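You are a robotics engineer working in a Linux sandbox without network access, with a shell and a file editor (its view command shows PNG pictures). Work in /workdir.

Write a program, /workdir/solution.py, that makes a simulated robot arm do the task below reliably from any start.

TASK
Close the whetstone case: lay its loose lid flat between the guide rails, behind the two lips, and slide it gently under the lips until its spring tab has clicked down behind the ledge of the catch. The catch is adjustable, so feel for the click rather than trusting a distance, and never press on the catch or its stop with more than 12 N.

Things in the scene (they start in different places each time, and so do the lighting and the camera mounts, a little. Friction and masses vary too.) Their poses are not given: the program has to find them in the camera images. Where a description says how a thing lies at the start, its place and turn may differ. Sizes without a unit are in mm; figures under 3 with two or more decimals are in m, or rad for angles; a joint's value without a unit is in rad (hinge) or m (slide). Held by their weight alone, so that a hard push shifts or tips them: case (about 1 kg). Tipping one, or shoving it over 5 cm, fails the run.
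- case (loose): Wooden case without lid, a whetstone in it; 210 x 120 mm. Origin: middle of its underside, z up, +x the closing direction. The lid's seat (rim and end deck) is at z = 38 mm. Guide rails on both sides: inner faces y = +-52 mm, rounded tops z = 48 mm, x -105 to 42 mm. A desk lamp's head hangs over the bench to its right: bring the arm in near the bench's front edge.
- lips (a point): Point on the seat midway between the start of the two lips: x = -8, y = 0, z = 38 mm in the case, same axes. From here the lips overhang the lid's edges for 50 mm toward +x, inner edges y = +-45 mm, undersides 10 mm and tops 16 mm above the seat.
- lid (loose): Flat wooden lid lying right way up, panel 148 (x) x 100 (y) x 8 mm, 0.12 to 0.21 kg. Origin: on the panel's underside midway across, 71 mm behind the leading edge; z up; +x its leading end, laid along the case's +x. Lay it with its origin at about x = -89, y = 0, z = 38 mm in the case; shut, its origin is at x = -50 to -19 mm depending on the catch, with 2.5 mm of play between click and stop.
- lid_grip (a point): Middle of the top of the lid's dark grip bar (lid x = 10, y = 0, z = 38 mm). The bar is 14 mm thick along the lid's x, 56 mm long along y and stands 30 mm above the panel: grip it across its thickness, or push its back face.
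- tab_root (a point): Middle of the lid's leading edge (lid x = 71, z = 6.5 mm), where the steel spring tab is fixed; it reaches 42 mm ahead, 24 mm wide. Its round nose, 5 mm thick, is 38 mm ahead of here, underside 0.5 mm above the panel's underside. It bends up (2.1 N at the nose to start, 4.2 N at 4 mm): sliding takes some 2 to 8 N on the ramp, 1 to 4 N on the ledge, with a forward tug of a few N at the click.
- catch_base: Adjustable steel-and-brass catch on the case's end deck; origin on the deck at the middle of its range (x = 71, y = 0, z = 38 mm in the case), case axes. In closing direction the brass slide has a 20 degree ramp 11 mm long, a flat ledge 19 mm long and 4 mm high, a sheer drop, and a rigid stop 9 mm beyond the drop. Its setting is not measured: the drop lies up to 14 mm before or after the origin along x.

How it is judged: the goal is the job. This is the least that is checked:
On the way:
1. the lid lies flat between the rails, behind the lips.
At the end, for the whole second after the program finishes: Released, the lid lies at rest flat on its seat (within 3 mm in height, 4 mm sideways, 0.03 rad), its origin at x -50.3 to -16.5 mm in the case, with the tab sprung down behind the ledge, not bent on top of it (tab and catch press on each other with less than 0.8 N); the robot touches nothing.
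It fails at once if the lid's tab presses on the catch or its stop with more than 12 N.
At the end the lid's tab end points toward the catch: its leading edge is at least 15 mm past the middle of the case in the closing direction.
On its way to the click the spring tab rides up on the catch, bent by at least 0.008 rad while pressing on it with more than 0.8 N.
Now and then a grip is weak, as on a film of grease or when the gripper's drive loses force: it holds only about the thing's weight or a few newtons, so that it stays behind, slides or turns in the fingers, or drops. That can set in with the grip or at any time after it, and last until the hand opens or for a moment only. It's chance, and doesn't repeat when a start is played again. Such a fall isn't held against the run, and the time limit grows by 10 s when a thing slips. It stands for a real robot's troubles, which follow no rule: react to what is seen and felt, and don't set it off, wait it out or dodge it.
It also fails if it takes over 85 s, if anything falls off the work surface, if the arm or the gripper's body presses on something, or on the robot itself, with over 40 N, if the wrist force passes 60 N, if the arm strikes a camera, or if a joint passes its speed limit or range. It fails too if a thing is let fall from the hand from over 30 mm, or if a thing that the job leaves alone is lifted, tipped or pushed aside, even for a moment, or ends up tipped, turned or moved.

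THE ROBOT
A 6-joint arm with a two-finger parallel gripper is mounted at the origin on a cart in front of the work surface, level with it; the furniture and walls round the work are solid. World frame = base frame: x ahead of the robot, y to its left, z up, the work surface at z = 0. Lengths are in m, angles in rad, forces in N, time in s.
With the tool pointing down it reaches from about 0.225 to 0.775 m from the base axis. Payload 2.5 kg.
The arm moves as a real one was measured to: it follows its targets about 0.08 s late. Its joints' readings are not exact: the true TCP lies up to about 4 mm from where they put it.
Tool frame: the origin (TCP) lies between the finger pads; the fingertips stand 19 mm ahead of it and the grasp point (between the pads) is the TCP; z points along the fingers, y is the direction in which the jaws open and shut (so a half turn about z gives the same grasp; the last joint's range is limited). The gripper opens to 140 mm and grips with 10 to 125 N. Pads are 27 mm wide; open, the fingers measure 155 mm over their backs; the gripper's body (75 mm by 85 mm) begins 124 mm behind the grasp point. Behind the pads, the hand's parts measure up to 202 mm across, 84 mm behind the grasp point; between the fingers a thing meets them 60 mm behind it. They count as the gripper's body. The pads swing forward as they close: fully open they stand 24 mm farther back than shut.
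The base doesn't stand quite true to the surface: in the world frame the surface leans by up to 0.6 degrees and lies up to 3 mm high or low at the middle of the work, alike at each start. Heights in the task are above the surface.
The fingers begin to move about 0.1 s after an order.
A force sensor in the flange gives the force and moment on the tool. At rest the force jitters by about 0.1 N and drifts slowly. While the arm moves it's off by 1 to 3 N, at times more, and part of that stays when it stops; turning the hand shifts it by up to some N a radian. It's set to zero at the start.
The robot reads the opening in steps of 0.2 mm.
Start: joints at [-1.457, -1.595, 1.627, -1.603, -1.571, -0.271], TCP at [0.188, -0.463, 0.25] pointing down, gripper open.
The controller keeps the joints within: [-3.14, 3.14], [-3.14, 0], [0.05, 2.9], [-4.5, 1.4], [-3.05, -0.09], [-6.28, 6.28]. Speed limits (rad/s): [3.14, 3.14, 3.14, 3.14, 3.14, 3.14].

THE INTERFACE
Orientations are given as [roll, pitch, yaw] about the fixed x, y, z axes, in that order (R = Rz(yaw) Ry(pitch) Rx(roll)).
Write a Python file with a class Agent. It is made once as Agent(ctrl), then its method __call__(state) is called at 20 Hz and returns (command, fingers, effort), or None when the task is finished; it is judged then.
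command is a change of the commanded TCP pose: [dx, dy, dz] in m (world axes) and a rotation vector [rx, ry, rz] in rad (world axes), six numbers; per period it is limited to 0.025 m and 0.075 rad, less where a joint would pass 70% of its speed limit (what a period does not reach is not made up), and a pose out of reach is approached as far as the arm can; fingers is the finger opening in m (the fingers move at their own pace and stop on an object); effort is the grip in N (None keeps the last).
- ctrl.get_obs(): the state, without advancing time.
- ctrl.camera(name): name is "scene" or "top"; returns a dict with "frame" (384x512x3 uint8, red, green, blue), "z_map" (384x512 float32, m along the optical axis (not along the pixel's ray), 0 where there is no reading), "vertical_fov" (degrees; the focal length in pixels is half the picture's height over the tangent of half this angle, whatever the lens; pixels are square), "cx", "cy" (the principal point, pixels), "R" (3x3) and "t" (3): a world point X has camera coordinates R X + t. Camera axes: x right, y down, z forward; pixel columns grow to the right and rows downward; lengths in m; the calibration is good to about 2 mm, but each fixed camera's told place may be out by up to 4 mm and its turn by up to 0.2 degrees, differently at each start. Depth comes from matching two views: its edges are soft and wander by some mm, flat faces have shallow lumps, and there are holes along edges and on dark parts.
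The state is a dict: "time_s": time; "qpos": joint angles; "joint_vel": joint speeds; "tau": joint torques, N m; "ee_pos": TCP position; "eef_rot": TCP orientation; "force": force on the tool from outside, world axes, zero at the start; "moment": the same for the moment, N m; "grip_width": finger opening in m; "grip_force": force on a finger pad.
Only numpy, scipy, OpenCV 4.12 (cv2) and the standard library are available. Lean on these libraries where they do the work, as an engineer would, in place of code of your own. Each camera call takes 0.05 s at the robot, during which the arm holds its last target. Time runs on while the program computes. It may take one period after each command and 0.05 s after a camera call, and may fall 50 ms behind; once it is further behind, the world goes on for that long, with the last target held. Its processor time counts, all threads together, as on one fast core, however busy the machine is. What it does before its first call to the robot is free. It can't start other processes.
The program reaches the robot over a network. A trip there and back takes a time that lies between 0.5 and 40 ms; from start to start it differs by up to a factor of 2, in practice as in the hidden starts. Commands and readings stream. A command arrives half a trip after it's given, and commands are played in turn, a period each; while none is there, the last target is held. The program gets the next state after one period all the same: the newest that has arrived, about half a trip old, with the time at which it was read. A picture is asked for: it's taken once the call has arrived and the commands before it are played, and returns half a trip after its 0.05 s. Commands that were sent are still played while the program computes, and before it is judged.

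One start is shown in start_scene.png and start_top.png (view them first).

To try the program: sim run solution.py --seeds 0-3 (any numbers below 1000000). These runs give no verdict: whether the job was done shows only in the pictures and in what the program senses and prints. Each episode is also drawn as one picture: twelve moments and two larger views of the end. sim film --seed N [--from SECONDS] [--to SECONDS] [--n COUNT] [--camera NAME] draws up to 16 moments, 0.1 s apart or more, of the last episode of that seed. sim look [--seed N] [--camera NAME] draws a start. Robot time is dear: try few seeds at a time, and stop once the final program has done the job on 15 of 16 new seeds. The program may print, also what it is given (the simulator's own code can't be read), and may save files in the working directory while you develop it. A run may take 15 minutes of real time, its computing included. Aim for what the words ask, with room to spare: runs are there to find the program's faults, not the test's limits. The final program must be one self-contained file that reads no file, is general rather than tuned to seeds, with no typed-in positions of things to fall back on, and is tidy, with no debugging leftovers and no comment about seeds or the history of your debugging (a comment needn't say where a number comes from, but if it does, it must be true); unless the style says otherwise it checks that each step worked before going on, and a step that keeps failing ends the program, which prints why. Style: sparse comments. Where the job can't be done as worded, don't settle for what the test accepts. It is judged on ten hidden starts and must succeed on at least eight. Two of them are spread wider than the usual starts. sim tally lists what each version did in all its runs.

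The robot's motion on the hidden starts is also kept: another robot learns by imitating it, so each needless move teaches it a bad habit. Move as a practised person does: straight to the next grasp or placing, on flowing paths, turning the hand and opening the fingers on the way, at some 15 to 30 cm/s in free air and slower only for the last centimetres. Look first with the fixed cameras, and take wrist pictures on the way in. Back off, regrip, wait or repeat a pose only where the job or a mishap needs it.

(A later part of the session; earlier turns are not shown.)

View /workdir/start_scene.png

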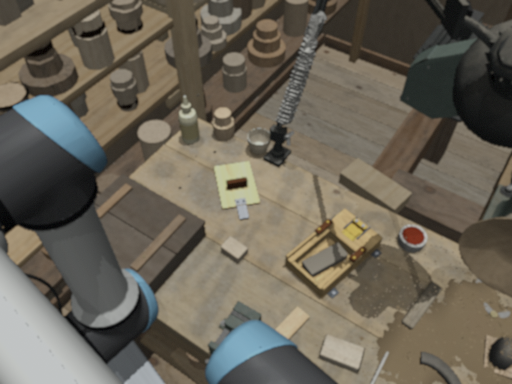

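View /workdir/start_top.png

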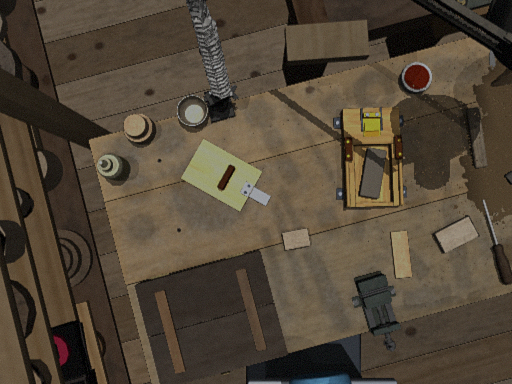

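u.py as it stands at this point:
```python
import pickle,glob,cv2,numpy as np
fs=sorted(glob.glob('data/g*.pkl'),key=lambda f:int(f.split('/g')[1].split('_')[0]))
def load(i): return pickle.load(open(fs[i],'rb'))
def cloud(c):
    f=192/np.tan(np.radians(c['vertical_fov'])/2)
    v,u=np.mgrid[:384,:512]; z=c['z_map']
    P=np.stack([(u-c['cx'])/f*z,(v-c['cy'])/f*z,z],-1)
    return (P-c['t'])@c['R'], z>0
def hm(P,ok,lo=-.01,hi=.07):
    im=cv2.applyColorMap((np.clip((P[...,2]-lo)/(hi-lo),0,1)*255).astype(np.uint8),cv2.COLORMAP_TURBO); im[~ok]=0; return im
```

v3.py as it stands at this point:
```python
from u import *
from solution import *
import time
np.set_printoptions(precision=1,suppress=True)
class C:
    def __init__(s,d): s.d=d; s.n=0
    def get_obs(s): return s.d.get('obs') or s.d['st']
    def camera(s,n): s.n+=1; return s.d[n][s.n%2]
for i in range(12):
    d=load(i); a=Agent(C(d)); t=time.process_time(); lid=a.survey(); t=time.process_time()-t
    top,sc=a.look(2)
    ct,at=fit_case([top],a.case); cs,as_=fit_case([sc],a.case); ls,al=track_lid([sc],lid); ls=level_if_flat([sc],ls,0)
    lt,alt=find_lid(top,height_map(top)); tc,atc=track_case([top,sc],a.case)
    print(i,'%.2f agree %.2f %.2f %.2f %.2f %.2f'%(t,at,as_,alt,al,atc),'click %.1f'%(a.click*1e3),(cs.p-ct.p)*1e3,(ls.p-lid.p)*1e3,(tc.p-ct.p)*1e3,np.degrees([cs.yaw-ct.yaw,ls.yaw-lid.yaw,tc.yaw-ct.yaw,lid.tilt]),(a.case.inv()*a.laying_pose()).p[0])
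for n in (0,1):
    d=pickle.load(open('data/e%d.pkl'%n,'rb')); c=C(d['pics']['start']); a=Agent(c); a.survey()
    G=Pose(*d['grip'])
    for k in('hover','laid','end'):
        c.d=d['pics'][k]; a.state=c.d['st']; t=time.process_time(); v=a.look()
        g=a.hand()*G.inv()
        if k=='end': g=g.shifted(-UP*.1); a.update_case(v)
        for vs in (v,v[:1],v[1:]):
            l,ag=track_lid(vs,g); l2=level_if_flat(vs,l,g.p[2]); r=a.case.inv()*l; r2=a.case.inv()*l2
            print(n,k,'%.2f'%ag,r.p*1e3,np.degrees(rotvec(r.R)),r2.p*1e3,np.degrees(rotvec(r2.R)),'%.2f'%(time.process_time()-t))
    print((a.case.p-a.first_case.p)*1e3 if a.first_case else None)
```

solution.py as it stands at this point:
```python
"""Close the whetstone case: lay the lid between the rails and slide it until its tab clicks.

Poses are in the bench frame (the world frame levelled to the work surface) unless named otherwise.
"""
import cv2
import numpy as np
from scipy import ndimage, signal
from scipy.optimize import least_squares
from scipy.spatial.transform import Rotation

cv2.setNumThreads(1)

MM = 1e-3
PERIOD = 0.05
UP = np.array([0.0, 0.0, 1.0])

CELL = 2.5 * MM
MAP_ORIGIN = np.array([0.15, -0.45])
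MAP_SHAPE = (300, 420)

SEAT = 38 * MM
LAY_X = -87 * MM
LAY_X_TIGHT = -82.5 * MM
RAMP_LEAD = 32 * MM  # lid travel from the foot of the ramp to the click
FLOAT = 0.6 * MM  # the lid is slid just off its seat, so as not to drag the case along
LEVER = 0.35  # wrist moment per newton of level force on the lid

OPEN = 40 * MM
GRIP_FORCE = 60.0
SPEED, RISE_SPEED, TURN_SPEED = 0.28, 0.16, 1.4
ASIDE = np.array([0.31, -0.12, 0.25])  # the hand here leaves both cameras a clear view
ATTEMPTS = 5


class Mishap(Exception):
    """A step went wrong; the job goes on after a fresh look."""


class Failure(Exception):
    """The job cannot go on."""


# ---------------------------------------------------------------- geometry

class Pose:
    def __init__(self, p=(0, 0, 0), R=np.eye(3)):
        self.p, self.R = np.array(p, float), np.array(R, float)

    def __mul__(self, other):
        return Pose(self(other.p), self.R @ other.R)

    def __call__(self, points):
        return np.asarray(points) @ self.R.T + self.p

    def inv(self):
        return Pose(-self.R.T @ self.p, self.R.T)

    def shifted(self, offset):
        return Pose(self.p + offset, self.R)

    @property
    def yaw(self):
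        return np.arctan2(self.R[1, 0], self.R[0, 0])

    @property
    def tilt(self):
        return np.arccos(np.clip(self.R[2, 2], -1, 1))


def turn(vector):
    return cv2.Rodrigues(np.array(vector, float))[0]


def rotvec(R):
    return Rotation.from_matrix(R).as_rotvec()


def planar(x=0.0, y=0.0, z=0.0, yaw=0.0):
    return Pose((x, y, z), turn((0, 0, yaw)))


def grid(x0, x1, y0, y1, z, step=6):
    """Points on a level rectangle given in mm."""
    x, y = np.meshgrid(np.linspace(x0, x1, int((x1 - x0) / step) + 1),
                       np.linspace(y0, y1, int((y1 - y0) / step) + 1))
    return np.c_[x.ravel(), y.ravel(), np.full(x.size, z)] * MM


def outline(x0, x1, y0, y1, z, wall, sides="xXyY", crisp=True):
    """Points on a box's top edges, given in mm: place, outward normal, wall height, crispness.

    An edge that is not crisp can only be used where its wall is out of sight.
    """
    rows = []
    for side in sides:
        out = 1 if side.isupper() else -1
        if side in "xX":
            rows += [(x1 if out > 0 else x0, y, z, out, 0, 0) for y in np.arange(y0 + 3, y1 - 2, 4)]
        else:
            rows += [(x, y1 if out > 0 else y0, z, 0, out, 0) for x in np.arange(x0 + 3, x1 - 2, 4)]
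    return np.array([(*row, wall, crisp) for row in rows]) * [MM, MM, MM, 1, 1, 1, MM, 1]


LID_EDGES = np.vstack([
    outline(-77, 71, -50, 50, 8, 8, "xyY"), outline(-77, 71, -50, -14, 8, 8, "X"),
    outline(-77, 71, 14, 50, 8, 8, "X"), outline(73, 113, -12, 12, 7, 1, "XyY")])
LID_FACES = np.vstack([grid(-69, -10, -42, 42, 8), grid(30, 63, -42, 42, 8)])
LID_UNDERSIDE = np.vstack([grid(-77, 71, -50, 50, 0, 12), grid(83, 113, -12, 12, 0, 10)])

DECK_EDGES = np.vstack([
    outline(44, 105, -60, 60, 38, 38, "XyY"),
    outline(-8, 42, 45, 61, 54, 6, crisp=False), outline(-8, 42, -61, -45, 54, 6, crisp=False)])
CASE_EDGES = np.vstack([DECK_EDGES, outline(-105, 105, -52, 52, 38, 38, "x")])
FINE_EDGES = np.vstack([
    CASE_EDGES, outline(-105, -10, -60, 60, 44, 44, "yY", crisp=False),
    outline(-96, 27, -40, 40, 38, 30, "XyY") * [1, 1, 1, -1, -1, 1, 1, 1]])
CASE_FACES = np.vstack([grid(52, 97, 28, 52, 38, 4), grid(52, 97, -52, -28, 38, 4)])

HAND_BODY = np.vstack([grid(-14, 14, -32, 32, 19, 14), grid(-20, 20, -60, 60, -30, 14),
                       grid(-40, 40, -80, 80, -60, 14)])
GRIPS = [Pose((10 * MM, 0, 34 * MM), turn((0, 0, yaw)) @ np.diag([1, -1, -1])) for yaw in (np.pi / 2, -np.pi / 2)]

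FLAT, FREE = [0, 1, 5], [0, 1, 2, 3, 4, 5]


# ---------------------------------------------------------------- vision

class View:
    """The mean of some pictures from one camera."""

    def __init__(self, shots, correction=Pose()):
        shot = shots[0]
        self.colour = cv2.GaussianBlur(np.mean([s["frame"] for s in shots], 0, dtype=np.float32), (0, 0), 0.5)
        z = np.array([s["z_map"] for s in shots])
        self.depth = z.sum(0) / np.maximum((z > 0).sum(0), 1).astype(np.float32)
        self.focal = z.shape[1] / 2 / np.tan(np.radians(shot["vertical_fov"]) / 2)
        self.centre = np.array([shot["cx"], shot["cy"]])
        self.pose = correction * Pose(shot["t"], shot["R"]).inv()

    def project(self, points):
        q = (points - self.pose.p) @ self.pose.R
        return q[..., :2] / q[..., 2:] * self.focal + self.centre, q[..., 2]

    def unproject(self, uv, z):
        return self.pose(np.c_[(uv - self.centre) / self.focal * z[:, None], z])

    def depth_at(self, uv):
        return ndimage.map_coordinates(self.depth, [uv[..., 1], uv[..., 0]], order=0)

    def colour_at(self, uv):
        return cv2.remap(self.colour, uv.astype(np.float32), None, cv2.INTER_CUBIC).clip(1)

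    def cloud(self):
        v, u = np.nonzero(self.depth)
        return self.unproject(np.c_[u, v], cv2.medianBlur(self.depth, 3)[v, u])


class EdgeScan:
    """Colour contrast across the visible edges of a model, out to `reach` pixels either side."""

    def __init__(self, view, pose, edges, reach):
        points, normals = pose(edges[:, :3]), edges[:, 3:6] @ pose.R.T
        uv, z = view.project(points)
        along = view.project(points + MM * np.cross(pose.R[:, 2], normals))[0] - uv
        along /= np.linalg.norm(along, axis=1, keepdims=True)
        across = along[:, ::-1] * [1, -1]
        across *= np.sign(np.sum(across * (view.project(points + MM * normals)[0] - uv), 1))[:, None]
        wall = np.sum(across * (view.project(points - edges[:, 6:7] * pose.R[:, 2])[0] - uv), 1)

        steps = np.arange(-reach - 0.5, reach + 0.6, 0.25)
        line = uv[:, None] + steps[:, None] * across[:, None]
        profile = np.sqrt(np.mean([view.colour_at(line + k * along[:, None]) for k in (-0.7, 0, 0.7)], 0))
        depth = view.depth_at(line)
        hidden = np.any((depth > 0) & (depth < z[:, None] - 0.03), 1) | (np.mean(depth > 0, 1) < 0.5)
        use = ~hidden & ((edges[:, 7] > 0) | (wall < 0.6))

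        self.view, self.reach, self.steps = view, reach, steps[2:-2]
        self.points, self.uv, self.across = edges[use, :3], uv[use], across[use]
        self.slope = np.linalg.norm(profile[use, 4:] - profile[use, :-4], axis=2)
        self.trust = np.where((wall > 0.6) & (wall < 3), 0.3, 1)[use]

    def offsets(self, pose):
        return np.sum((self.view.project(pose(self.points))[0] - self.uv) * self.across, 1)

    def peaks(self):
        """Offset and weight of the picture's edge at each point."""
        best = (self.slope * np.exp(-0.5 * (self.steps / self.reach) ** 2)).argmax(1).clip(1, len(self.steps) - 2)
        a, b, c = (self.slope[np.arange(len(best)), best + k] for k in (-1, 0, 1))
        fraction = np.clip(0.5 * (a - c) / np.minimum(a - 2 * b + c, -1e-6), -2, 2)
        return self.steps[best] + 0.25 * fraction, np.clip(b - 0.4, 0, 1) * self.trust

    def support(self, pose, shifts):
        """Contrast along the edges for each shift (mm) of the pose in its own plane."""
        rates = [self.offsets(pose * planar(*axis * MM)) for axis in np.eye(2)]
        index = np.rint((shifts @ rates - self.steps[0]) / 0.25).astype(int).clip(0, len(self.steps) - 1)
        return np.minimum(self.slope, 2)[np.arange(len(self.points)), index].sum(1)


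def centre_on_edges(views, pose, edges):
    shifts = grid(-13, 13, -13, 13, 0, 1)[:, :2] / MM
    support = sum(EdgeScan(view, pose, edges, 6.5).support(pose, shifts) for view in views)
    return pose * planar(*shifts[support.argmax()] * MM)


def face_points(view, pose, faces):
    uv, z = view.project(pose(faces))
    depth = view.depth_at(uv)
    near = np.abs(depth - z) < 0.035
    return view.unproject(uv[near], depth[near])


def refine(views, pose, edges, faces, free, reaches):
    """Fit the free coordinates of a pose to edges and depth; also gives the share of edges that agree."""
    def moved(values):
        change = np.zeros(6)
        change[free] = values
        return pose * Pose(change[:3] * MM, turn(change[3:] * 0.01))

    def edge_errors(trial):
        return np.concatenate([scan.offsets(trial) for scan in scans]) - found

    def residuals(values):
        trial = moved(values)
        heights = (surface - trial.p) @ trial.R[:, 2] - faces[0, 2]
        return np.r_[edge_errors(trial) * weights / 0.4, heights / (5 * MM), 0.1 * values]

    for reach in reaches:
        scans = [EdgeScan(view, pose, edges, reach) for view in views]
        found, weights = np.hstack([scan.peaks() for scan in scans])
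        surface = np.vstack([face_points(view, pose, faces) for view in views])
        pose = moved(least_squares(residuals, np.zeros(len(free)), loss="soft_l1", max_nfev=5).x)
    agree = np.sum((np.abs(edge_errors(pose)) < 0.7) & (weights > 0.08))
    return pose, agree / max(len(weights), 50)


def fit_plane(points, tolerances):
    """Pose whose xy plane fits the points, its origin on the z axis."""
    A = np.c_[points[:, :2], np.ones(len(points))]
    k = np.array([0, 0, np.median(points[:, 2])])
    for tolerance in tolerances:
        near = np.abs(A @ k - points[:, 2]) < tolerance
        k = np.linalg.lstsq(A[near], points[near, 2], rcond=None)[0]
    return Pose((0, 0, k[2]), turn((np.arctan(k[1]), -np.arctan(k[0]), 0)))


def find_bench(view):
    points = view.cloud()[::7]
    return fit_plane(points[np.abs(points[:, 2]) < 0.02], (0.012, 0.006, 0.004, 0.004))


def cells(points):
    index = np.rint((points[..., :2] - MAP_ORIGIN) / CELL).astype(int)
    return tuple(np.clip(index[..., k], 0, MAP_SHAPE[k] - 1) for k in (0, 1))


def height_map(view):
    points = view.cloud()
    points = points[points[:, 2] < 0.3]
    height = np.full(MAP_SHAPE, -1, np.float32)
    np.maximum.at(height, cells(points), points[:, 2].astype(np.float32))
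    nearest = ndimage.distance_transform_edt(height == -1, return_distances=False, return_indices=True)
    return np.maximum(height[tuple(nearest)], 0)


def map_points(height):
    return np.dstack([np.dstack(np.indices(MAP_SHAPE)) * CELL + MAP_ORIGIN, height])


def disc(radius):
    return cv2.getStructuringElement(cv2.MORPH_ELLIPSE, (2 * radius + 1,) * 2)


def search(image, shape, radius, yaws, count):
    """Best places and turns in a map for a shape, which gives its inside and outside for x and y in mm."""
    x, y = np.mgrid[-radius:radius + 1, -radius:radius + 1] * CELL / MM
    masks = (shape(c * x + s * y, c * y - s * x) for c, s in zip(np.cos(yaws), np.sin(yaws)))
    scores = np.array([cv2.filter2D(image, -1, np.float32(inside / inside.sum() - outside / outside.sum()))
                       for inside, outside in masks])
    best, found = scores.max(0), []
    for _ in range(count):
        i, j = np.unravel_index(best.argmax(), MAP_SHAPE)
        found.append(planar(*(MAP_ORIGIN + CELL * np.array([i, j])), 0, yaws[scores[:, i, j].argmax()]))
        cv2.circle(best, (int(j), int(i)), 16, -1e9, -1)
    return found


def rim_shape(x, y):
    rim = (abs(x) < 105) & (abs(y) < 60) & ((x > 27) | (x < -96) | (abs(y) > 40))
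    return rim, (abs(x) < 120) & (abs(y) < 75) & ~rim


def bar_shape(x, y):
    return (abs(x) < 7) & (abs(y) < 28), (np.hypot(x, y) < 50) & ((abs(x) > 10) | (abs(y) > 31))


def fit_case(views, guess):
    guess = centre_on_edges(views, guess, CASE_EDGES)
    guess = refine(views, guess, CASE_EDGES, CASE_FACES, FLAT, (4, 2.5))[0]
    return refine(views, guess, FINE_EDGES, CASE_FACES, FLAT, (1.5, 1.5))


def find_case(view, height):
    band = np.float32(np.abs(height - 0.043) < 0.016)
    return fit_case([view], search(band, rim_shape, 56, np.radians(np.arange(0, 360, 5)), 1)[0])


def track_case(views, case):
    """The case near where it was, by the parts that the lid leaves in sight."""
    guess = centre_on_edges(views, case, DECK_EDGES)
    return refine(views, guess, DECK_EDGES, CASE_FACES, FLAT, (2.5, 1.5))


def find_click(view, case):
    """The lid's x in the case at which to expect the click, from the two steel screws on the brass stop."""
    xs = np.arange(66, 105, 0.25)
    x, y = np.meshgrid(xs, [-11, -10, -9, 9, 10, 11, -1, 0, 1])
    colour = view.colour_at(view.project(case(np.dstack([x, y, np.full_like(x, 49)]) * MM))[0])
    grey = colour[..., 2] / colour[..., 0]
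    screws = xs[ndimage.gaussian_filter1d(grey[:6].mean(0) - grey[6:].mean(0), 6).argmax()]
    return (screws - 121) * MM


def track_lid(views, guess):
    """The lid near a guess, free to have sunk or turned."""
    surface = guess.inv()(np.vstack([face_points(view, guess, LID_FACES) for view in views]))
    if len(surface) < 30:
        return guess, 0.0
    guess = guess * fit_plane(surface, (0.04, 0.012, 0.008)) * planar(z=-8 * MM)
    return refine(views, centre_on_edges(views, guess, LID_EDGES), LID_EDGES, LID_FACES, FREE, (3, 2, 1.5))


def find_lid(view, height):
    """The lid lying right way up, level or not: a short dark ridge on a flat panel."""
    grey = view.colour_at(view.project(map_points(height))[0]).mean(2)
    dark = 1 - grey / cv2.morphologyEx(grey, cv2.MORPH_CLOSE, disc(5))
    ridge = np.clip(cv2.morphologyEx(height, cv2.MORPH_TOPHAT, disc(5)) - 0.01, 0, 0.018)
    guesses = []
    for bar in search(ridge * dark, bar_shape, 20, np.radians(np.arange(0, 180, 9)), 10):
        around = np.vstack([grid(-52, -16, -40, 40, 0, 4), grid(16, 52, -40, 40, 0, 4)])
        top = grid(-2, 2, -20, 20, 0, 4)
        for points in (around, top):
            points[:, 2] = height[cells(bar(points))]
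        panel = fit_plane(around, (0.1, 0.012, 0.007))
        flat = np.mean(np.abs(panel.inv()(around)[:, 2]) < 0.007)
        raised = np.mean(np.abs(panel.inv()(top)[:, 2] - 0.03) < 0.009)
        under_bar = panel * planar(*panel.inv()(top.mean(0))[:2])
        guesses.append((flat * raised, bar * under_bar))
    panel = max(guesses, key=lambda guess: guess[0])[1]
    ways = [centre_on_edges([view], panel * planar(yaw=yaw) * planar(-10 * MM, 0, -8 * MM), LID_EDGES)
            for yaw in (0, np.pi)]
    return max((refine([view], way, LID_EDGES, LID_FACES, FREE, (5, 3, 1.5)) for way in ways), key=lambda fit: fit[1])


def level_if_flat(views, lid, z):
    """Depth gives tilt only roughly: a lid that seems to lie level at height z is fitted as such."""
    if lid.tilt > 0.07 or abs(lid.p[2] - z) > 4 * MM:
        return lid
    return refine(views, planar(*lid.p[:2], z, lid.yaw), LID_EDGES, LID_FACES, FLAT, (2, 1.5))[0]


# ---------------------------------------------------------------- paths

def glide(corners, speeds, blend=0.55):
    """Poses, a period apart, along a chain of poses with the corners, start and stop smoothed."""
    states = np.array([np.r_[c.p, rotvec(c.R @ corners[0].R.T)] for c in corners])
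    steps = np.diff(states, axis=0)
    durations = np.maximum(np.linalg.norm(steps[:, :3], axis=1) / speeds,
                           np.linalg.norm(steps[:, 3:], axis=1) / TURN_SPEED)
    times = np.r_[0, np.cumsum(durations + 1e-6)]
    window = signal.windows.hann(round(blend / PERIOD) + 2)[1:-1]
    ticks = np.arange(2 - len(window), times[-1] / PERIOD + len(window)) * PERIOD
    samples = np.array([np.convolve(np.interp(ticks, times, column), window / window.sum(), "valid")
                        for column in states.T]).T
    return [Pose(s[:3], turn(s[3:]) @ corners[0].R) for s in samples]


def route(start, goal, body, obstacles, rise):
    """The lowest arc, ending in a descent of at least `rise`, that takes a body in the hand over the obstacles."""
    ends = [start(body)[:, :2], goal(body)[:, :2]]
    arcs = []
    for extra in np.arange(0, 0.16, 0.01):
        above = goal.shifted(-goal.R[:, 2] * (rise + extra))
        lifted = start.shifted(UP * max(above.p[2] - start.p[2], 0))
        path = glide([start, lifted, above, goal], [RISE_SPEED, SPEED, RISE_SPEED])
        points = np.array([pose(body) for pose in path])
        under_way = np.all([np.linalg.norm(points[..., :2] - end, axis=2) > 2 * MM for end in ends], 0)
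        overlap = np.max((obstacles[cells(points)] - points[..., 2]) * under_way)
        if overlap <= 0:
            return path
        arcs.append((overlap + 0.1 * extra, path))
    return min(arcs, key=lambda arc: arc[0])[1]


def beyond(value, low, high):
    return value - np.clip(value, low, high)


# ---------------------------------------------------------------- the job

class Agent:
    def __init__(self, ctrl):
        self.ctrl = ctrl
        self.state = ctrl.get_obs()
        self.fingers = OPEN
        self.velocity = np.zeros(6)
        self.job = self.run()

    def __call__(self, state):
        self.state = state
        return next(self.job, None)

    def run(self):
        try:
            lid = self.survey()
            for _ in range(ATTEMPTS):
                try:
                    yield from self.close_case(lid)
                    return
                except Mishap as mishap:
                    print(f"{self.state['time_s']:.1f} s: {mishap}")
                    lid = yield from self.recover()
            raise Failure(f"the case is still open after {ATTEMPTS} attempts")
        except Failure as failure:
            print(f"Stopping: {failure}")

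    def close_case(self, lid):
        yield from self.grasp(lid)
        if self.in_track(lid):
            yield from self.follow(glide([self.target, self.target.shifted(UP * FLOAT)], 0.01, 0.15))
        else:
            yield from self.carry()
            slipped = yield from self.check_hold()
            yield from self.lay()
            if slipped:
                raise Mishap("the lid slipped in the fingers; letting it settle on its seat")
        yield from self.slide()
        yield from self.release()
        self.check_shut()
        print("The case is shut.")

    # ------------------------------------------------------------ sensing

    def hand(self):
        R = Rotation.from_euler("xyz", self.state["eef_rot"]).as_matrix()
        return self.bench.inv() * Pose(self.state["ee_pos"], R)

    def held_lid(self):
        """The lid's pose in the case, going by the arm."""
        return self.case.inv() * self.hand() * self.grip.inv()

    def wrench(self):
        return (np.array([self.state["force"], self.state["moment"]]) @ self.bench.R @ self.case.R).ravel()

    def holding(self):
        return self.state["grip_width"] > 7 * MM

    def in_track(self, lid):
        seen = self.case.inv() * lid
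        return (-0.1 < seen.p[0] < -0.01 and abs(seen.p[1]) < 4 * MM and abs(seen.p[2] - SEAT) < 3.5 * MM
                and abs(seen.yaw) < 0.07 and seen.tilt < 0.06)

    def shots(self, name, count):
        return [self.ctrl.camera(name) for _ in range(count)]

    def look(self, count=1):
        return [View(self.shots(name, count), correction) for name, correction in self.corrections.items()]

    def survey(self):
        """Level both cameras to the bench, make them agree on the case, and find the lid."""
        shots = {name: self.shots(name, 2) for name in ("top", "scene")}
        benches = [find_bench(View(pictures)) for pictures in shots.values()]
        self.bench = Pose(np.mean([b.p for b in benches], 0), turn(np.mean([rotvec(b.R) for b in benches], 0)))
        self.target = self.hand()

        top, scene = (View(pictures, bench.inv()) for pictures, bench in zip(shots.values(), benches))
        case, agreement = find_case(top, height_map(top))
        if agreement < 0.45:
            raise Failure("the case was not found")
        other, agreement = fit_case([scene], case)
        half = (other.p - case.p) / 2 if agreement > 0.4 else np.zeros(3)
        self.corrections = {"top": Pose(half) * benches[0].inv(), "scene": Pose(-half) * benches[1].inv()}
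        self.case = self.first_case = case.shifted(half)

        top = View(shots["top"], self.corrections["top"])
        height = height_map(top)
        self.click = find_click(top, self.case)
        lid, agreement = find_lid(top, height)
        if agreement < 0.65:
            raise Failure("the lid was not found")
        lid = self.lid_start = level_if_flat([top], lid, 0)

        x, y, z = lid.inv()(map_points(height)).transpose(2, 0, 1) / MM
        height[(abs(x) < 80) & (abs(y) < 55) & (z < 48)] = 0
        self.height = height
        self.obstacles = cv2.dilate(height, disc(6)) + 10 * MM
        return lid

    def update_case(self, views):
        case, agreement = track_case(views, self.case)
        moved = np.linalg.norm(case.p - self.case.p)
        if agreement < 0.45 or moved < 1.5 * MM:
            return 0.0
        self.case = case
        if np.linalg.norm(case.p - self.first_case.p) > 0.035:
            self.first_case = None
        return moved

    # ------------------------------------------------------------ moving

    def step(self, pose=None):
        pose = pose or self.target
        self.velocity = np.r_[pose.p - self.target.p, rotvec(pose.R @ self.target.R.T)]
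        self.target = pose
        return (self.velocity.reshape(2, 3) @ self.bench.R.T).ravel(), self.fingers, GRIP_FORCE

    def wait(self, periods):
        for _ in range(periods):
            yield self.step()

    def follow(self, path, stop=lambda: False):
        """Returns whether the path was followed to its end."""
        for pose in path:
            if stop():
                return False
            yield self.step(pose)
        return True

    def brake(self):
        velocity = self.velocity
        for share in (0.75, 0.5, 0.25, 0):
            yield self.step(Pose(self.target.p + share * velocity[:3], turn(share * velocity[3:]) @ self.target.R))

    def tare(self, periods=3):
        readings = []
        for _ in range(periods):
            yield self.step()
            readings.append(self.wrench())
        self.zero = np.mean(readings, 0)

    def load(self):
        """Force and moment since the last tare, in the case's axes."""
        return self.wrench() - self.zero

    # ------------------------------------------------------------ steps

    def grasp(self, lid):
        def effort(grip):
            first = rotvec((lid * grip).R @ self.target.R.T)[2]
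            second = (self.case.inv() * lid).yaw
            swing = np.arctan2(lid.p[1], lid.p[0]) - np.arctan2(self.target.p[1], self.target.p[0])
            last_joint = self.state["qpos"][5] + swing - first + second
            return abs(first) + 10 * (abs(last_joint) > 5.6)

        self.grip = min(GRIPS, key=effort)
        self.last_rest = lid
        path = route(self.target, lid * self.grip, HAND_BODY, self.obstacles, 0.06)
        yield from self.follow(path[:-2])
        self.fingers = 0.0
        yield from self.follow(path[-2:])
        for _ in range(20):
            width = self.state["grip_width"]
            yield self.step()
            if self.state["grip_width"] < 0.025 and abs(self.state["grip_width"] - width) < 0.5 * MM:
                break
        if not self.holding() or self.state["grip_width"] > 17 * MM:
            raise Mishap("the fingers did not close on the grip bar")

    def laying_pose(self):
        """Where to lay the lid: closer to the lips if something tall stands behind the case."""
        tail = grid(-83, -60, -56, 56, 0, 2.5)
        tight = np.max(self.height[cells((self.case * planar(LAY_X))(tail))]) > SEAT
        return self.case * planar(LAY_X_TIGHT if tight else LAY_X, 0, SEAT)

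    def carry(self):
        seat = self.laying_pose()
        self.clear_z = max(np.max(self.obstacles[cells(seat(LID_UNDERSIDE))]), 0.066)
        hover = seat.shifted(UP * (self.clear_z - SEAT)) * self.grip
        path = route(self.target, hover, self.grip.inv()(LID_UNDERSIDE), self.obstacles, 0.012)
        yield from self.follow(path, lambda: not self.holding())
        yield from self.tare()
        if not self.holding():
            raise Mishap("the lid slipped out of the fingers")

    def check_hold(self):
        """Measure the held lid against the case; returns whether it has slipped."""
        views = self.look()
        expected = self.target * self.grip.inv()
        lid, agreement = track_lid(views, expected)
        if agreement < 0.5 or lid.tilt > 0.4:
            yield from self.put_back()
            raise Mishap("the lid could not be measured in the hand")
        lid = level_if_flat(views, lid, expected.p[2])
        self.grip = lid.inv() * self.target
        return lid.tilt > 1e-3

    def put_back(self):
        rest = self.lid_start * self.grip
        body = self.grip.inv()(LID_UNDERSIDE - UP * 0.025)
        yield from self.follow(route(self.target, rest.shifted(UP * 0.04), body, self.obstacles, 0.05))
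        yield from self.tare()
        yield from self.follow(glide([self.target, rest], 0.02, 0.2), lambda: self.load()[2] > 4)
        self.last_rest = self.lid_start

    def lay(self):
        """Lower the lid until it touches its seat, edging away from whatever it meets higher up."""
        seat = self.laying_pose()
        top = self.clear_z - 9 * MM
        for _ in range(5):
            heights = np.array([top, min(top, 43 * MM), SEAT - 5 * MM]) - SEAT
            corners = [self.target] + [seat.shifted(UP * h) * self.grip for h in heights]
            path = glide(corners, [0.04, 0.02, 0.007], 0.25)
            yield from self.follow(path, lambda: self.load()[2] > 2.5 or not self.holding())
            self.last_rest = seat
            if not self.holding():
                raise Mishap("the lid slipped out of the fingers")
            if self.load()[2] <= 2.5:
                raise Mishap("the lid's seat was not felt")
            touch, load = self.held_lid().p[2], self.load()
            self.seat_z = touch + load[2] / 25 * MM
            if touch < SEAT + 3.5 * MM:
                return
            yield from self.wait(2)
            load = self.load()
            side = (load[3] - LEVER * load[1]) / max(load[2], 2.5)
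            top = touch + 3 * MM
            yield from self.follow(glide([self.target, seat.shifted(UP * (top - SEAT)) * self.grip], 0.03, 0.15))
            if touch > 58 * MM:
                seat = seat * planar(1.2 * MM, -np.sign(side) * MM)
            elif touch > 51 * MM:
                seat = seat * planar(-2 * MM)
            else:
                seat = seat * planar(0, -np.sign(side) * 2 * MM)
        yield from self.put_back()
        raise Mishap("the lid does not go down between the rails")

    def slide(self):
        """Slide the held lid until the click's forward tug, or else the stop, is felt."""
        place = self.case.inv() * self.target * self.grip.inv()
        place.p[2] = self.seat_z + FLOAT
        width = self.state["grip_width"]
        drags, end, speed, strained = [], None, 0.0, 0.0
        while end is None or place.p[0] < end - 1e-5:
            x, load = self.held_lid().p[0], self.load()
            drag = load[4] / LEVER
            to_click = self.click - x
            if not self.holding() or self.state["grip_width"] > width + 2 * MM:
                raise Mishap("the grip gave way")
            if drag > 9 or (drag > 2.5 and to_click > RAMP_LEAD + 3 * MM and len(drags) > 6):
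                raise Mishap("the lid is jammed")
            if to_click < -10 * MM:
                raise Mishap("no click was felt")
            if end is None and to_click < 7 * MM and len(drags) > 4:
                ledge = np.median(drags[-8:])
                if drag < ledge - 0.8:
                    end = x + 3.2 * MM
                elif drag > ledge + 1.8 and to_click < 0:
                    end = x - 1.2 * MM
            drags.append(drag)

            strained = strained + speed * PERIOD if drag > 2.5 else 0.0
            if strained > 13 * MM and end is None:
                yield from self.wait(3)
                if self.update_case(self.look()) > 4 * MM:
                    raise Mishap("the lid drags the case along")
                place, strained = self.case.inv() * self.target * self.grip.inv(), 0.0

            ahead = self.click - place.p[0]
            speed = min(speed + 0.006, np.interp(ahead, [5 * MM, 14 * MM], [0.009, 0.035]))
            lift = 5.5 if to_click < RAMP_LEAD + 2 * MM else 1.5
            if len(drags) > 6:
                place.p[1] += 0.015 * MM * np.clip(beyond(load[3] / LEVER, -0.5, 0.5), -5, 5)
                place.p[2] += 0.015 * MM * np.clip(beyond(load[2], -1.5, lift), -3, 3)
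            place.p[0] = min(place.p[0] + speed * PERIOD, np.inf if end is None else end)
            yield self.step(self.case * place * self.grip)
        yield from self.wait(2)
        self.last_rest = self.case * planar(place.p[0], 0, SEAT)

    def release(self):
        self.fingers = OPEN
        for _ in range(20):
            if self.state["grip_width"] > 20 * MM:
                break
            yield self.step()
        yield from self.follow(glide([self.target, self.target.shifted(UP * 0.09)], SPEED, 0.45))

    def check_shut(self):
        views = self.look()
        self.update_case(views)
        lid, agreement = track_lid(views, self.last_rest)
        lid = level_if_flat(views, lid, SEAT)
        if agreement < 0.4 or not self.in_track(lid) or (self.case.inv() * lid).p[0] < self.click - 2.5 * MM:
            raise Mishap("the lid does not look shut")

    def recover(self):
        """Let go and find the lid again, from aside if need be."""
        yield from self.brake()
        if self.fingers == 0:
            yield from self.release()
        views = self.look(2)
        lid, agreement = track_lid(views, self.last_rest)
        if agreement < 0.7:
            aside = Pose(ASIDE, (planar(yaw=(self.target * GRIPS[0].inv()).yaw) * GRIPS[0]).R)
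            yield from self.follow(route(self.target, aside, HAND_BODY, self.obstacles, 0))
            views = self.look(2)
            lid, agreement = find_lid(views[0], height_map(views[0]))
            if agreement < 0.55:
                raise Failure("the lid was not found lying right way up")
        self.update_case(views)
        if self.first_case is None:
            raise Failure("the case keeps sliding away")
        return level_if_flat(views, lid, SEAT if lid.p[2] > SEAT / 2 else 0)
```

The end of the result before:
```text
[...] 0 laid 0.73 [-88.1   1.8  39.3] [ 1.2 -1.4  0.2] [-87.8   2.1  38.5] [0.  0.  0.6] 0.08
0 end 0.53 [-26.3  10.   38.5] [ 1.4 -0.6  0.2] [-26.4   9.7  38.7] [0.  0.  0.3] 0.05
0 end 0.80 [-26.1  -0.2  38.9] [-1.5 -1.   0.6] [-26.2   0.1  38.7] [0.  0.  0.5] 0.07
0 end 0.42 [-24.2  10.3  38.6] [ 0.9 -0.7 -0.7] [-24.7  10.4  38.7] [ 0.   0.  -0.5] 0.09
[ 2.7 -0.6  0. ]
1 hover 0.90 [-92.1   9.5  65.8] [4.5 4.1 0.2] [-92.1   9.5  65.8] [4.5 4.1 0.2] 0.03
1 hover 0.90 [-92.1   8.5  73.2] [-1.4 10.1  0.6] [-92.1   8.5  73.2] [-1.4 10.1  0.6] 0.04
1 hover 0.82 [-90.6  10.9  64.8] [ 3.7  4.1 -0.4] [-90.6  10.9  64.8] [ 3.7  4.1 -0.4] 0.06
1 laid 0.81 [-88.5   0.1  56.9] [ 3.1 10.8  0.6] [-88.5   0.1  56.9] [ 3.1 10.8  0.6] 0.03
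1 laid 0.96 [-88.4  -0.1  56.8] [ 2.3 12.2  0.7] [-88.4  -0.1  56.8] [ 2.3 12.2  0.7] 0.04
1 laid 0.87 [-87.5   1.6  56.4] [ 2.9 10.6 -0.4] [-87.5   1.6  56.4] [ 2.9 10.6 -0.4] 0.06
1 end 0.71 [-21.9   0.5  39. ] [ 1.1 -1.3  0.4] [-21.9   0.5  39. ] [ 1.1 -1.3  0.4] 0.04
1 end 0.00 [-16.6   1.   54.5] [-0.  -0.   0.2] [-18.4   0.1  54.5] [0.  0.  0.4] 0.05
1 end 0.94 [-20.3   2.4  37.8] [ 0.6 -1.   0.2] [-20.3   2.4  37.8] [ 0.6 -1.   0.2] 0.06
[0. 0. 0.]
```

```bash
cd /workdir; cat > v4.py <<'E'
from u import *
from solution import *
import collections
np.set_printoptions(precision=1,suppress=True)
class C:
    def __init__(s,d): s.d=d; s.n=0
    def get_obs(s): return s.d.get('obs') or s.d['st']
    def camera(s,n): s.n+=1; return s.d[n][s.n%2]
G={}
for s in 'XyY': G['deck'+s]=outline(44,105,-60,60,38,38,s)
G['rear']=outline(-105,105,-52,52,38,38,'x')
for s in 'xXyY':
    G['lipL'+s]=outline(-8,42,45,61,54,6,s);G['lipR'+s]=outline(-8,42,-61,-45,54,6,s)
    G['cav'+s]=outline(-96,27,-40,40,38,30,s)*[1,1,1,-1,-1,1,1,1]
for s in 'yY': G['rail'+s]=outline(-105,-10,-60,60,44,44,s)
for s in 'yY': G['foot'+s]=outline(-60,60,-60,60,0,0,s)
for s in 'xXyY': G['Lid'+s]=outline(-77,71,-50,50,8,8,s);G['Lbar'+s]=outline(3,17,-28,28,38,30,s)
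for s in 'XyY': G['Ltab'+s]=outline(73,113,-12,12,7,1,s)
R=collections.defaultdict(list);Z=[]
for i in range(12):
    d=load(i); a=Agent(C(d)); lid=a.survey(); vs=a.look(2); z=[]
    for n,v in zip('ts',vs):
        L=level_if_flat([v],track_lid([v],lid)[0],0); c=fit_case([v],a.case)[0]
        z+=[np.mean(face_points(v,c,CASE_FACES)[:,2])-.038,np.mean(face_points(v,L,LID_FACES)[:,2])-.008]
        for k,e in G.items():
            P=L if k[0]=='L' else c
            s=EdgeScan(v,P,e,2)
            if len(s.points)<2: continue
            o,w=s.peaks(); rate=s.offsets(P*planar(*np.abs(e[0,3:5])*MM))
            R[k,n].append((np.median(o/rate),w.mean()))
    Z.append(z)
for k in G: print('%8s'%k,*['  %s %5.1f +-%.1f w%.2f'%(n,np.median(np.array(R[k,n])[:,0]),np.std(np.array(R[k,n])[:,0]),np.mean(np.array(R[k,n])[:,1])) for n in 'ts'])
print(np.mean(Z,0)*1e3,np.std(Z,0)*1e3)
E
python3 v4.py
```

```text
   deckX   t  -0.4 +-0.3 w0.96   s   0.8 +-0.6 w0.54
   decky   t  -0.4 +-0.4 w0.99   s  -0.1 +-0.4 w0.87
   deckY   t  -0.9 +-0.3 w0.41   s   1.1 +-0.3 w0.51
    rear   t   0.7 +-0.3 w0.87   s   0.1 +-0.1 w1.00
   lipLx   t  -0.2 +-0.5 w1.00   s  -0.8 +-0.8 w0.30
   lipRx   t  -0.2 +-0.5 w1.00   s  -1.2 +-0.7 w0.30
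    cavx   t  -1.4 +-1.1 w0.76   s   1.6 +-0.6 w0.83
   lipLX   t  -0.2 +-0.3 w1.00   s   0.5 +-0.7 w0.99
   lipRX   t  -0.4 +-0.3 w0.99   s  -0.3 +-0.4 w1.00
    cavX   t   0.5 +-0.8 w0.35   s  -0.3 +-0.4 w0.95
   lipLy   t  -0.6 +-0.3 w1.00   s  -1.6 +-1.3 w0.30
   lipRy   t   0.5 +-0.6 w1.00   s   1.2 +-2.5 w0.29
    cavy   t  -0.7 +-0.2 w0.30   s   2.4 +-1.9 w0.58
   lipLY   t  -0.2 +-1.9 w0.97   s  -0.5 +-0.6 w0.94
   lipRY   t   0.5 +-0.7 w1.00   s  -0.0 +-0.5 w0.87
    cavY   t   0.2 +-0.6 w0.89   s   0.4 +-0.5 w0.93
   raily   t   0.0 +-0.4 w0.99   s   2.5 +-0.9 w0.92
   railY   t  -1.2 +-0.3 w0.41   s  -3.2 +-2.0 w0.90
Traceback (most recent call last):
  File "/workdir/v4.py", line 32, in <module>
    for k in G: print('%8s'%k,*['  %s %5.1f +-%.1f w%.2f'%(n,np.median(np.array(R[k,n])[:,0]),np.std(np.array(R[k,n])[:,0]),np.mean(np.array(R[k,n])[:,1])) for n in 'ts'])
                                                                       ~~~~~~~~~~~~~~~~^^^^^
IndexError: too many indices for array: array is 1-dimensional, but 2 were indexed
```

```bash
cd /workdir; sed -i "s/ for n in 'ts'\])/ for n in 'ts' if R[k,n]])/" v4.py; python3 v4.py | tail -15
```

```text
   railY   t  -1.2 +-0.3 w0.41   s  -3.2 +-2.0 w0.90
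   footy   s   1.6 +-2.7 w0.70
   footY   t  -1.4 +-2.2 w1.00
    Lidx   t   0.4 +-0.2 w0.99   s  -0.5 +-0.6 w0.45
   Lbarx   t   0.0 +-1.3 w0.77   s   3.8 +-3.2 w0.98
    LidX   t  -0.6 +-0.2 w0.98   s   0.3 +-0.7 w0.36
   LbarX   t   0.7 +-1.3 w0.71   s  -1.1 +-3.9 w0.92
    Lidy   t   0.5 +-0.3 w1.00   s  -0.1 +-0.9 w0.49
   Lbary   t  -0.1 +-1.2 w0.83   s  -0.6 +-3.5 w0.80
    LidY   t  -0.6 +-0.2 w1.00   s   0.1 +-0.4 w0.58
   LbarY   t  -0.4 +-0.9 w0.88   s  -3.0 +-2.9 w0.86
   LtabX   t  -0.1 +-0.4 w1.00   s   1.0 +-0.9 w0.86
   Ltaby   t   0.0 +-0.2 w1.00   s  -0.5 +-0.7 w0.86
   LtabY   t  -0.0 +-0.2 w1.00   s   0.7 +-0.8 w0.83
[-0.  -0.1 -0.   1.3] [0.6 0.5 0.6 0.6]
```

```bash
cd /workdir; python3 - <<'E'
s=open('solution.py').read()
def rep(a,b):
    global s
    assert s.count(a)==1,(s.count(a),a)
    s=s.replace(a,b)
rep('''LID_FACES =''','''LID_MARKS = np.vstack([LID_EDGES, outline(3, 17, -28, 28, 38, 30, crisp=False), outline(50, 71, -14, 14, 9, 1, "xyY")])
LID_FACES =''')
rep('''def centre_on_edges(views, pose, edges):
    shifts = grid(-13, 13, -13, 13, 0, 1)[:, :2] / MM''','''def centre_on_edges(views, pose, edges, sideways=13):
    shifts = grid(-13, 13, -sideways, sideways, 0, 1)[:, :2] / MM''')
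rep('''def track_lid(views, guess):
    """The lid near a guess, free to have sunk or turned."""
''','''def track_lid(views, guess, sideways=13):
    """The lid near a guess, free to have sunk or turned."""
''')
rep('''    return refine(views, centre_on_edges(views, guess, LID_EDGES), LID_EDGES, LID_FACES, FREE, (3, 2, 1.5))''','''    guess = centre_on_edges(views, guess, LID_MARKS, sideways)
    return refine(views, guess, LID_EDGES, LID_FACES, FREE, (min(3, sideways), 2, 1.5))''')
rep("-8 * MM), LID_EDGES)","-8 * MM), LID_MARKS)")
rep('''        if self.in_track(lid):
            yield from self.follow(glide([self.target, self.target.shifted(UP * FLOAT)], 0.01, 0.15))
        else:''','''        if self.in_track(lid):
            self.grip = (self.seated_lid(self.look()) or lid).inv() * self.target
        else:''')
rep('''        seen = self.case.inv() * lid
        return (-0.1 < seen.p[0] < -0.01 and abs(seen.p[1]) < 4 * MM and abs(seen.p[2] - SEAT) < 3.5 * MM
                and abs(seen.yaw) < 0.07 and seen.tilt < 0.06)
''','''        seen = self.case.inv() * lid
        return (-0.1 < seen.p[0] < -0.01 and abs(seen.p[1]) < 3.5 * MM and abs(seen.p[2] - SEAT) < 3.5 * MM
                and abs(seen.yaw) < 0.06 and seen.tilt < 0.06)

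    def seated_lid(self, views):
        """The lid, if it is seen flat between the rails about where it was left."""
        x = (self.case.inv() * self.last_rest).p[0]
        lid, agreement = track_lid(views, self.case * planar(x, 0, SEAT), sideways=2)
        lid = level_if_flat(views, lid, SEAT)
        return lid if agreement > 0.45 and self.in_track(lid) else None
''')
rep('''        self.case = case
        if np.linalg.norm(case.p - self.first_case.p) > 0.035:
            self.first_case = None
        return moved''','''        self.case = case
        return moved''')
rep('''        if self.first_case is None:''','''        if np.linalg.norm(self.case.p - self.first_case.p) > 0.03:''')
rep('''        yield from self.follow(path[-2:])
''','''        yield from self.follow(path[-2:])
        self.zero = self.wrench() - np.r_[UP * LID_WEIGHT, 0, 0, 0]
''')
rep("LEVER =","LID_WEIGHT = 1.6\nLEVER =")
rep('''        yield from self.follow(path, lambda: not self.holding())
        yield from self.tare()
''','''        arrived = yield from self.follow(path, lambda: not self.holding() or self.load()[2] > 12)
        if not arrived:
            yield from self.brake()
            if self.holding():
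                yield from self.put_back()
                raise Mishap("the lid met something on the way")
        yield from self.tare()
''')
rep('''            self.seat_z = touch + load[2] / 25 * MM
            if touch < SEAT + 3.5 * MM:
                return
''','''            if touch < SEAT + 3.5 * MM:
                yield self.step(seat.shifted(UP * (touch + load[2] / STIFFNESS - SEAT)) * self.grip)
                return
''')
rep("LEVER =","STIFFNESS = 25 / MM  # of the arm, pressing down\nLEVER =")
rep("place.p[2] = self.seat_z + FLOAT","place.p[2] += FLOAT")
a=s.index("        lid, agreement = track_lid(views, self.last_rest)\n        lid = level"); b=s.index('            raise Mishap("the lid does not look shut")')
s=s[:a]+'''        lid = self.seated_lid(views)
        if lid is None or (self.case.inv() * lid).p[0] < self.click - 2.5 * MM:
'''+s[b:]
a=s.index("        yield from self.brake()\n        if self.fingers"); b=s.index('        if np.linalg.norm(self.case.p - self.first')
s=s[:a]+'''        if self.fingers == 0:
            yield from self.release()
        views = self.look(2)
        self.update_case(views)
        if self.in_track(self.last_rest):
            lid = self.seated_lid(views)
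        else:
            lid, agreement = track_lid(views, self.last_rest)
            lid = lid if agreement > 0.8 else None
        if lid is None:
            aside = Pose(ASIDE, (planar(yaw=(self.target * GRIPS[0].inv()).yaw) * GRIPS[0]).R)
            yield from self.follow(route(self.target, aside, HAND_BODY, self.obstacles, 0))
            views = self.look(2)
            self.update_case(views)
            lid, agreement = find_lid(views[0], height_map(views[0]))
            if agreement < 0.55:
                raise Failure("the lid was not found lying right way up")
'''+s[b:]
rep('''            yield self.step(self.case * place * self.grip)
        yield from self.wait(2)
        self.last_rest = self.case * planar(place.p[0], 0, SEAT)
''','''            self.last_rest = self.case * planar(x, 0, SEAT)
            yield self.step(self.case * place * self.grip)
        yield from self.wait(2)
''')
open('solution.py','w').write(s)
E
cat > dev_tail.py <<'E'

import pickle, os, sys
np.set_printoptions(precision=1,suppress=True)
_A=Agent
_tl=track_lid
def track_lid(views,guess,sideways=13):
    l,a=_tl(views,guess,sideways); c=CUR.case.inv(); r=c*l
    print('  t%.1f track agree %.2f'%(CUR.state['time_s'],a),'guess',(c*guess).p*1e3,'seen',r.p*1e3,np.degrees(rotvec(r.R)),'click %.1f'%(CUR.click*1e3),'case moved',CUR.first_case.inv()(CUR.case.p)*1e3)
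    return l,a
_fl=find_lid
def find_lid(v,h):
    l,a=_fl(v,h); print('  find_lid %.2f'%a,l.p*1e3,np.degrees([l.yaw,l.tilt]),'case',CUR.case.p*1e3,'%.0f'%np.degrees(CUR.case.yaw)); return l,a
class Agent(_A):
    def __init__(s,ctrl):
        global CUR; CUR=s; s.log=[]; s.pics=[]; _A.__init__(s,ctrl)
    def shots(s,name,count):
        r=_A.shots(s,name,count); s.pics.append((s.state['time_s'],name,r)); return r
    def __call__(s,st):
        r=_A.__call__(s,st)
        if r is None:
            n='%03d_%03d'%(s.first_case.p[0]*1e3,s.lid_start.p[1]*1e3); print('  log',n)
            pickle.dump(dict(log=s.log,pics=s.pics,click=s.click),open('data/r%s.pkl'%n,'wb'))
        else:
            g=s.job; names=[]
            while g is not None: names.append(g.gi_code.co_name); g=g.gi_yieldfrom
            s.log.append((names[2] if names[1]=='close_case' else names[1],st['time_s'],(s.case.inv()*s.target*s.grip.inv()).p*1e3,s.held_lid().p*1e3,s.load() if hasattr(s,'zero') else np.zeros(6),st['grip_width']*1e3,st['grip_force']))
        return r
E
cat > dev.sh <<'E'
cat solution.py dev_tail.py > dev.py; sim run dev.py --seeds $1 | grep -v -e 'printed:'
E
cat > lg.py <<'E'
import pickle,sys,numpy as np
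np.set_printoptions(precision=1,suppress=True,floatmode='fixed',sign=' ',linewidth=200)
d=pickle.load(open('data/r%s.pkl'%sys.argv[1],'rb')); t0,t1,k=map(float,sys.argv[2:5])
print('click',d['click']*1e3)
for i,(tag,t,tp,p,l,w,gf) in enumerate(d['log']):
    if t0<=t<=t1 and i%int(k)==0: print(tag,'%.2f'%t,tp,p,l[:3],l[3:5]/.35,'%.1f %.0f'%(w,gf))
E
OMP_NUM_THREADS=1 python3 v3.py | tail -20; bash dev.sh 3-5
```

```text
0 hover 0.90 [-89.3   3.1  60.4] [ 0.4 -1.3  0.2] [-89.2   2.9  59.8] [0.  0.  0.2] 0.05
0 hover 0.99 [-89.4   1.9  62.1] [-6.4 -0.5  0.3] [-89.4   1.9  62.1] [-6.4 -0.5  0.3] 0.07
0 hover 0.86 [-88.3   4.2  60. ] [ 1.2 -1.3 -0.1] [-88.1   4.2  59.8] [0.  0.  0.3] 0.11
0 laid 0.82 [-89.    0.5  39.6] [ 0.6 -1.6  0. ] [-89.    0.2  38.5] [ 0.  0. -0.] 0.05
0 laid 0.96 [-89.2  -1.   40.6] [-6.8 -0.2  0. ] [-89.2  -1.   40.6] [-6.8 -0.2  0. ] 0.08
0 laid 0.73 [-88.1   1.8  39.3] [ 1.2 -1.4  0.2] [-87.8   2.1  38.5] [0.  0.  0.6] 0.11
0 end 0.64 [-25.9  -0.1  38.8] [-1.2 -0.4  0.4] [-25.9   0.1  38.7] [0.  0.  0.5] 0.07
0 end 0.80 [-26.1  -0.2  38.9] [-1.5 -1.   0.6] [-26.2   0.1  38.7] [0.  0.  0.5] 0.10
0 end 0.43 [-24.5  10.5  38.4] [ 0.7 -0.5 -0.6] [-24.7  10.4  38.7] [ 0.   0.  -0.5] 0.14
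[ 2.7 -0.6  0. ]
1 hover 0.90 [-92.1   9.5  65.8] [4.5 4.1 0.2] [-92.1   9.5  65.8] [4.5 4.1 0.2] 0.04
1 hover 0.90 [-92.1   8.5  73.2] [-1.4 10.1  0.6] [-92.1   8.5  73.2] [-1.4 10.1  0.6] 0.06
1 hover 0.82 [-90.6  10.9  64.8] [ 3.7  4.1 -0.4] [-90.6  10.9  64.8] [ 3.7  4.1 -0.4] 0.09
1 laid 0.81 [-88.5   0.1  56.9] [ 3.1 10.8  0.6] [-88.5   0.1  56.9] [ 3.1 10.8  0.6] 0.04
1 laid 0.96 [-88.4  -0.1  56.8] [ 2.3 12.2  0.7] [-88.4  -0.1  56.8] [ 2.3 12.2  0.7] 0.06
1 laid 0.87 [-87.5   1.6  56.4] [ 2.9 10.6 -0.4] [-87.5   1.6  56.4] [ 2.9 10.6 -0.4] 0.09
1 end 0.71 [-21.9   0.5  39. ] [ 1.1 -1.3  0.4] [-21.9   0.5  39. ] [ 1.1 -1.3  0.4] 0.06
1 end 0.00 [-16.6   1.   54.5] [-0.  -0.   0.2] [-18.4   0.1  54.5] [0.  0.  0.4] 0.07
1 end 0.94 [-20.3   2.4  37.8] [ 0.6 -1.   0.2] [-20.3   2.4  37.8] [ 0.6 -1.   0.2] 0.09
[0. 0. 0.]
seed 3: ran (14.68 s, 0.57 s of it while the program computed)
  peaks (forces smoothed over 0.04 s; joint_speed as a share of its limit): {'wrist_N': 5.42, 'joint_speed': 0.32}
      find_lid 0.99 [546.7 254.5  -0.4] [92.9  0.9] case [646.1 -39.7   0. ] -14
      t7.5 track agree 0.83 guess [-87.  -0.  66.] seen [-84.3   0.5  67.8] [ 1.4 -1.5  0.3] click -32.8 case moved [0. 0. 0.]
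      t13.2 track agree 0.49 guess [-32.  -0.  38.] seen [-31.6  -1.2  38.9] [-2.5 -1.3  0.6] click -32.8 case moved [0. 0. 0.]
    The case is shut.
      log 646_254
seed 4: ran (17.65 s, 0.72 s of it while the program computed)
  peaks (forces smoothed over 0.04 s; joint_speed as a share of its limit): {'wrist_N': 8.01, 'joint_speed': 0.52}
      find_lid 1.00 [550.  303.6  -0.2] [-125.     2.7] case [588.   94.3   0. ] 3
      t8.2 track agree 0.87 guess [-82.5  -0.   82.4] seen [-84.5   6.4  84.5] [ 0.7 -1.3 -0.1] click -27.2 case moved [0. 0. 0.]
      t16.2 track agree 0.63 guess [-27.   0.  38.] seen [-26.6  -0.2  38.4] [ 0.2 -2.2 -0.8] click -27.2 case moved [0. 0. 0.]
    The case is shut.
      log 587_303
seed 5: ran (15.27 s, 0.66 s of it while the program computed)
  peaks (forces smoothed over 0.04 s; joint_speed as a share of its limit): {'wrist_N': 5.88, 'joint_speed': 0.51}
      find_lid 0.99 [477.1 330.4  -0.4] [-80.1   2.1] case [524.3 -26.1   0. ] -15
      t7.8 track agree 0.82 guess [-87.  -0.  66.] seen [-84.1   0.2  67.3] [ 0.3 -1.3  0.5] click -22.5 case moved [0. 0. 0.]
      t13.8 track agree 0.63 guess [-21.1   0.   38. ] seen [-20.4  -0.4  38.6] [ 0.1 -1.7  0.1] click -22.5 case moved [0. 0. 0.]
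    The case is shut.
      log 524_330
seed 3 drawn, picture: /workdir/pics/film_17_3.png
seed 4 drawn, picture: /workdir/pics/film_17_4.png
seed 5 drawn, picture: /workdir/pics/film_17_5.png
3 run
```

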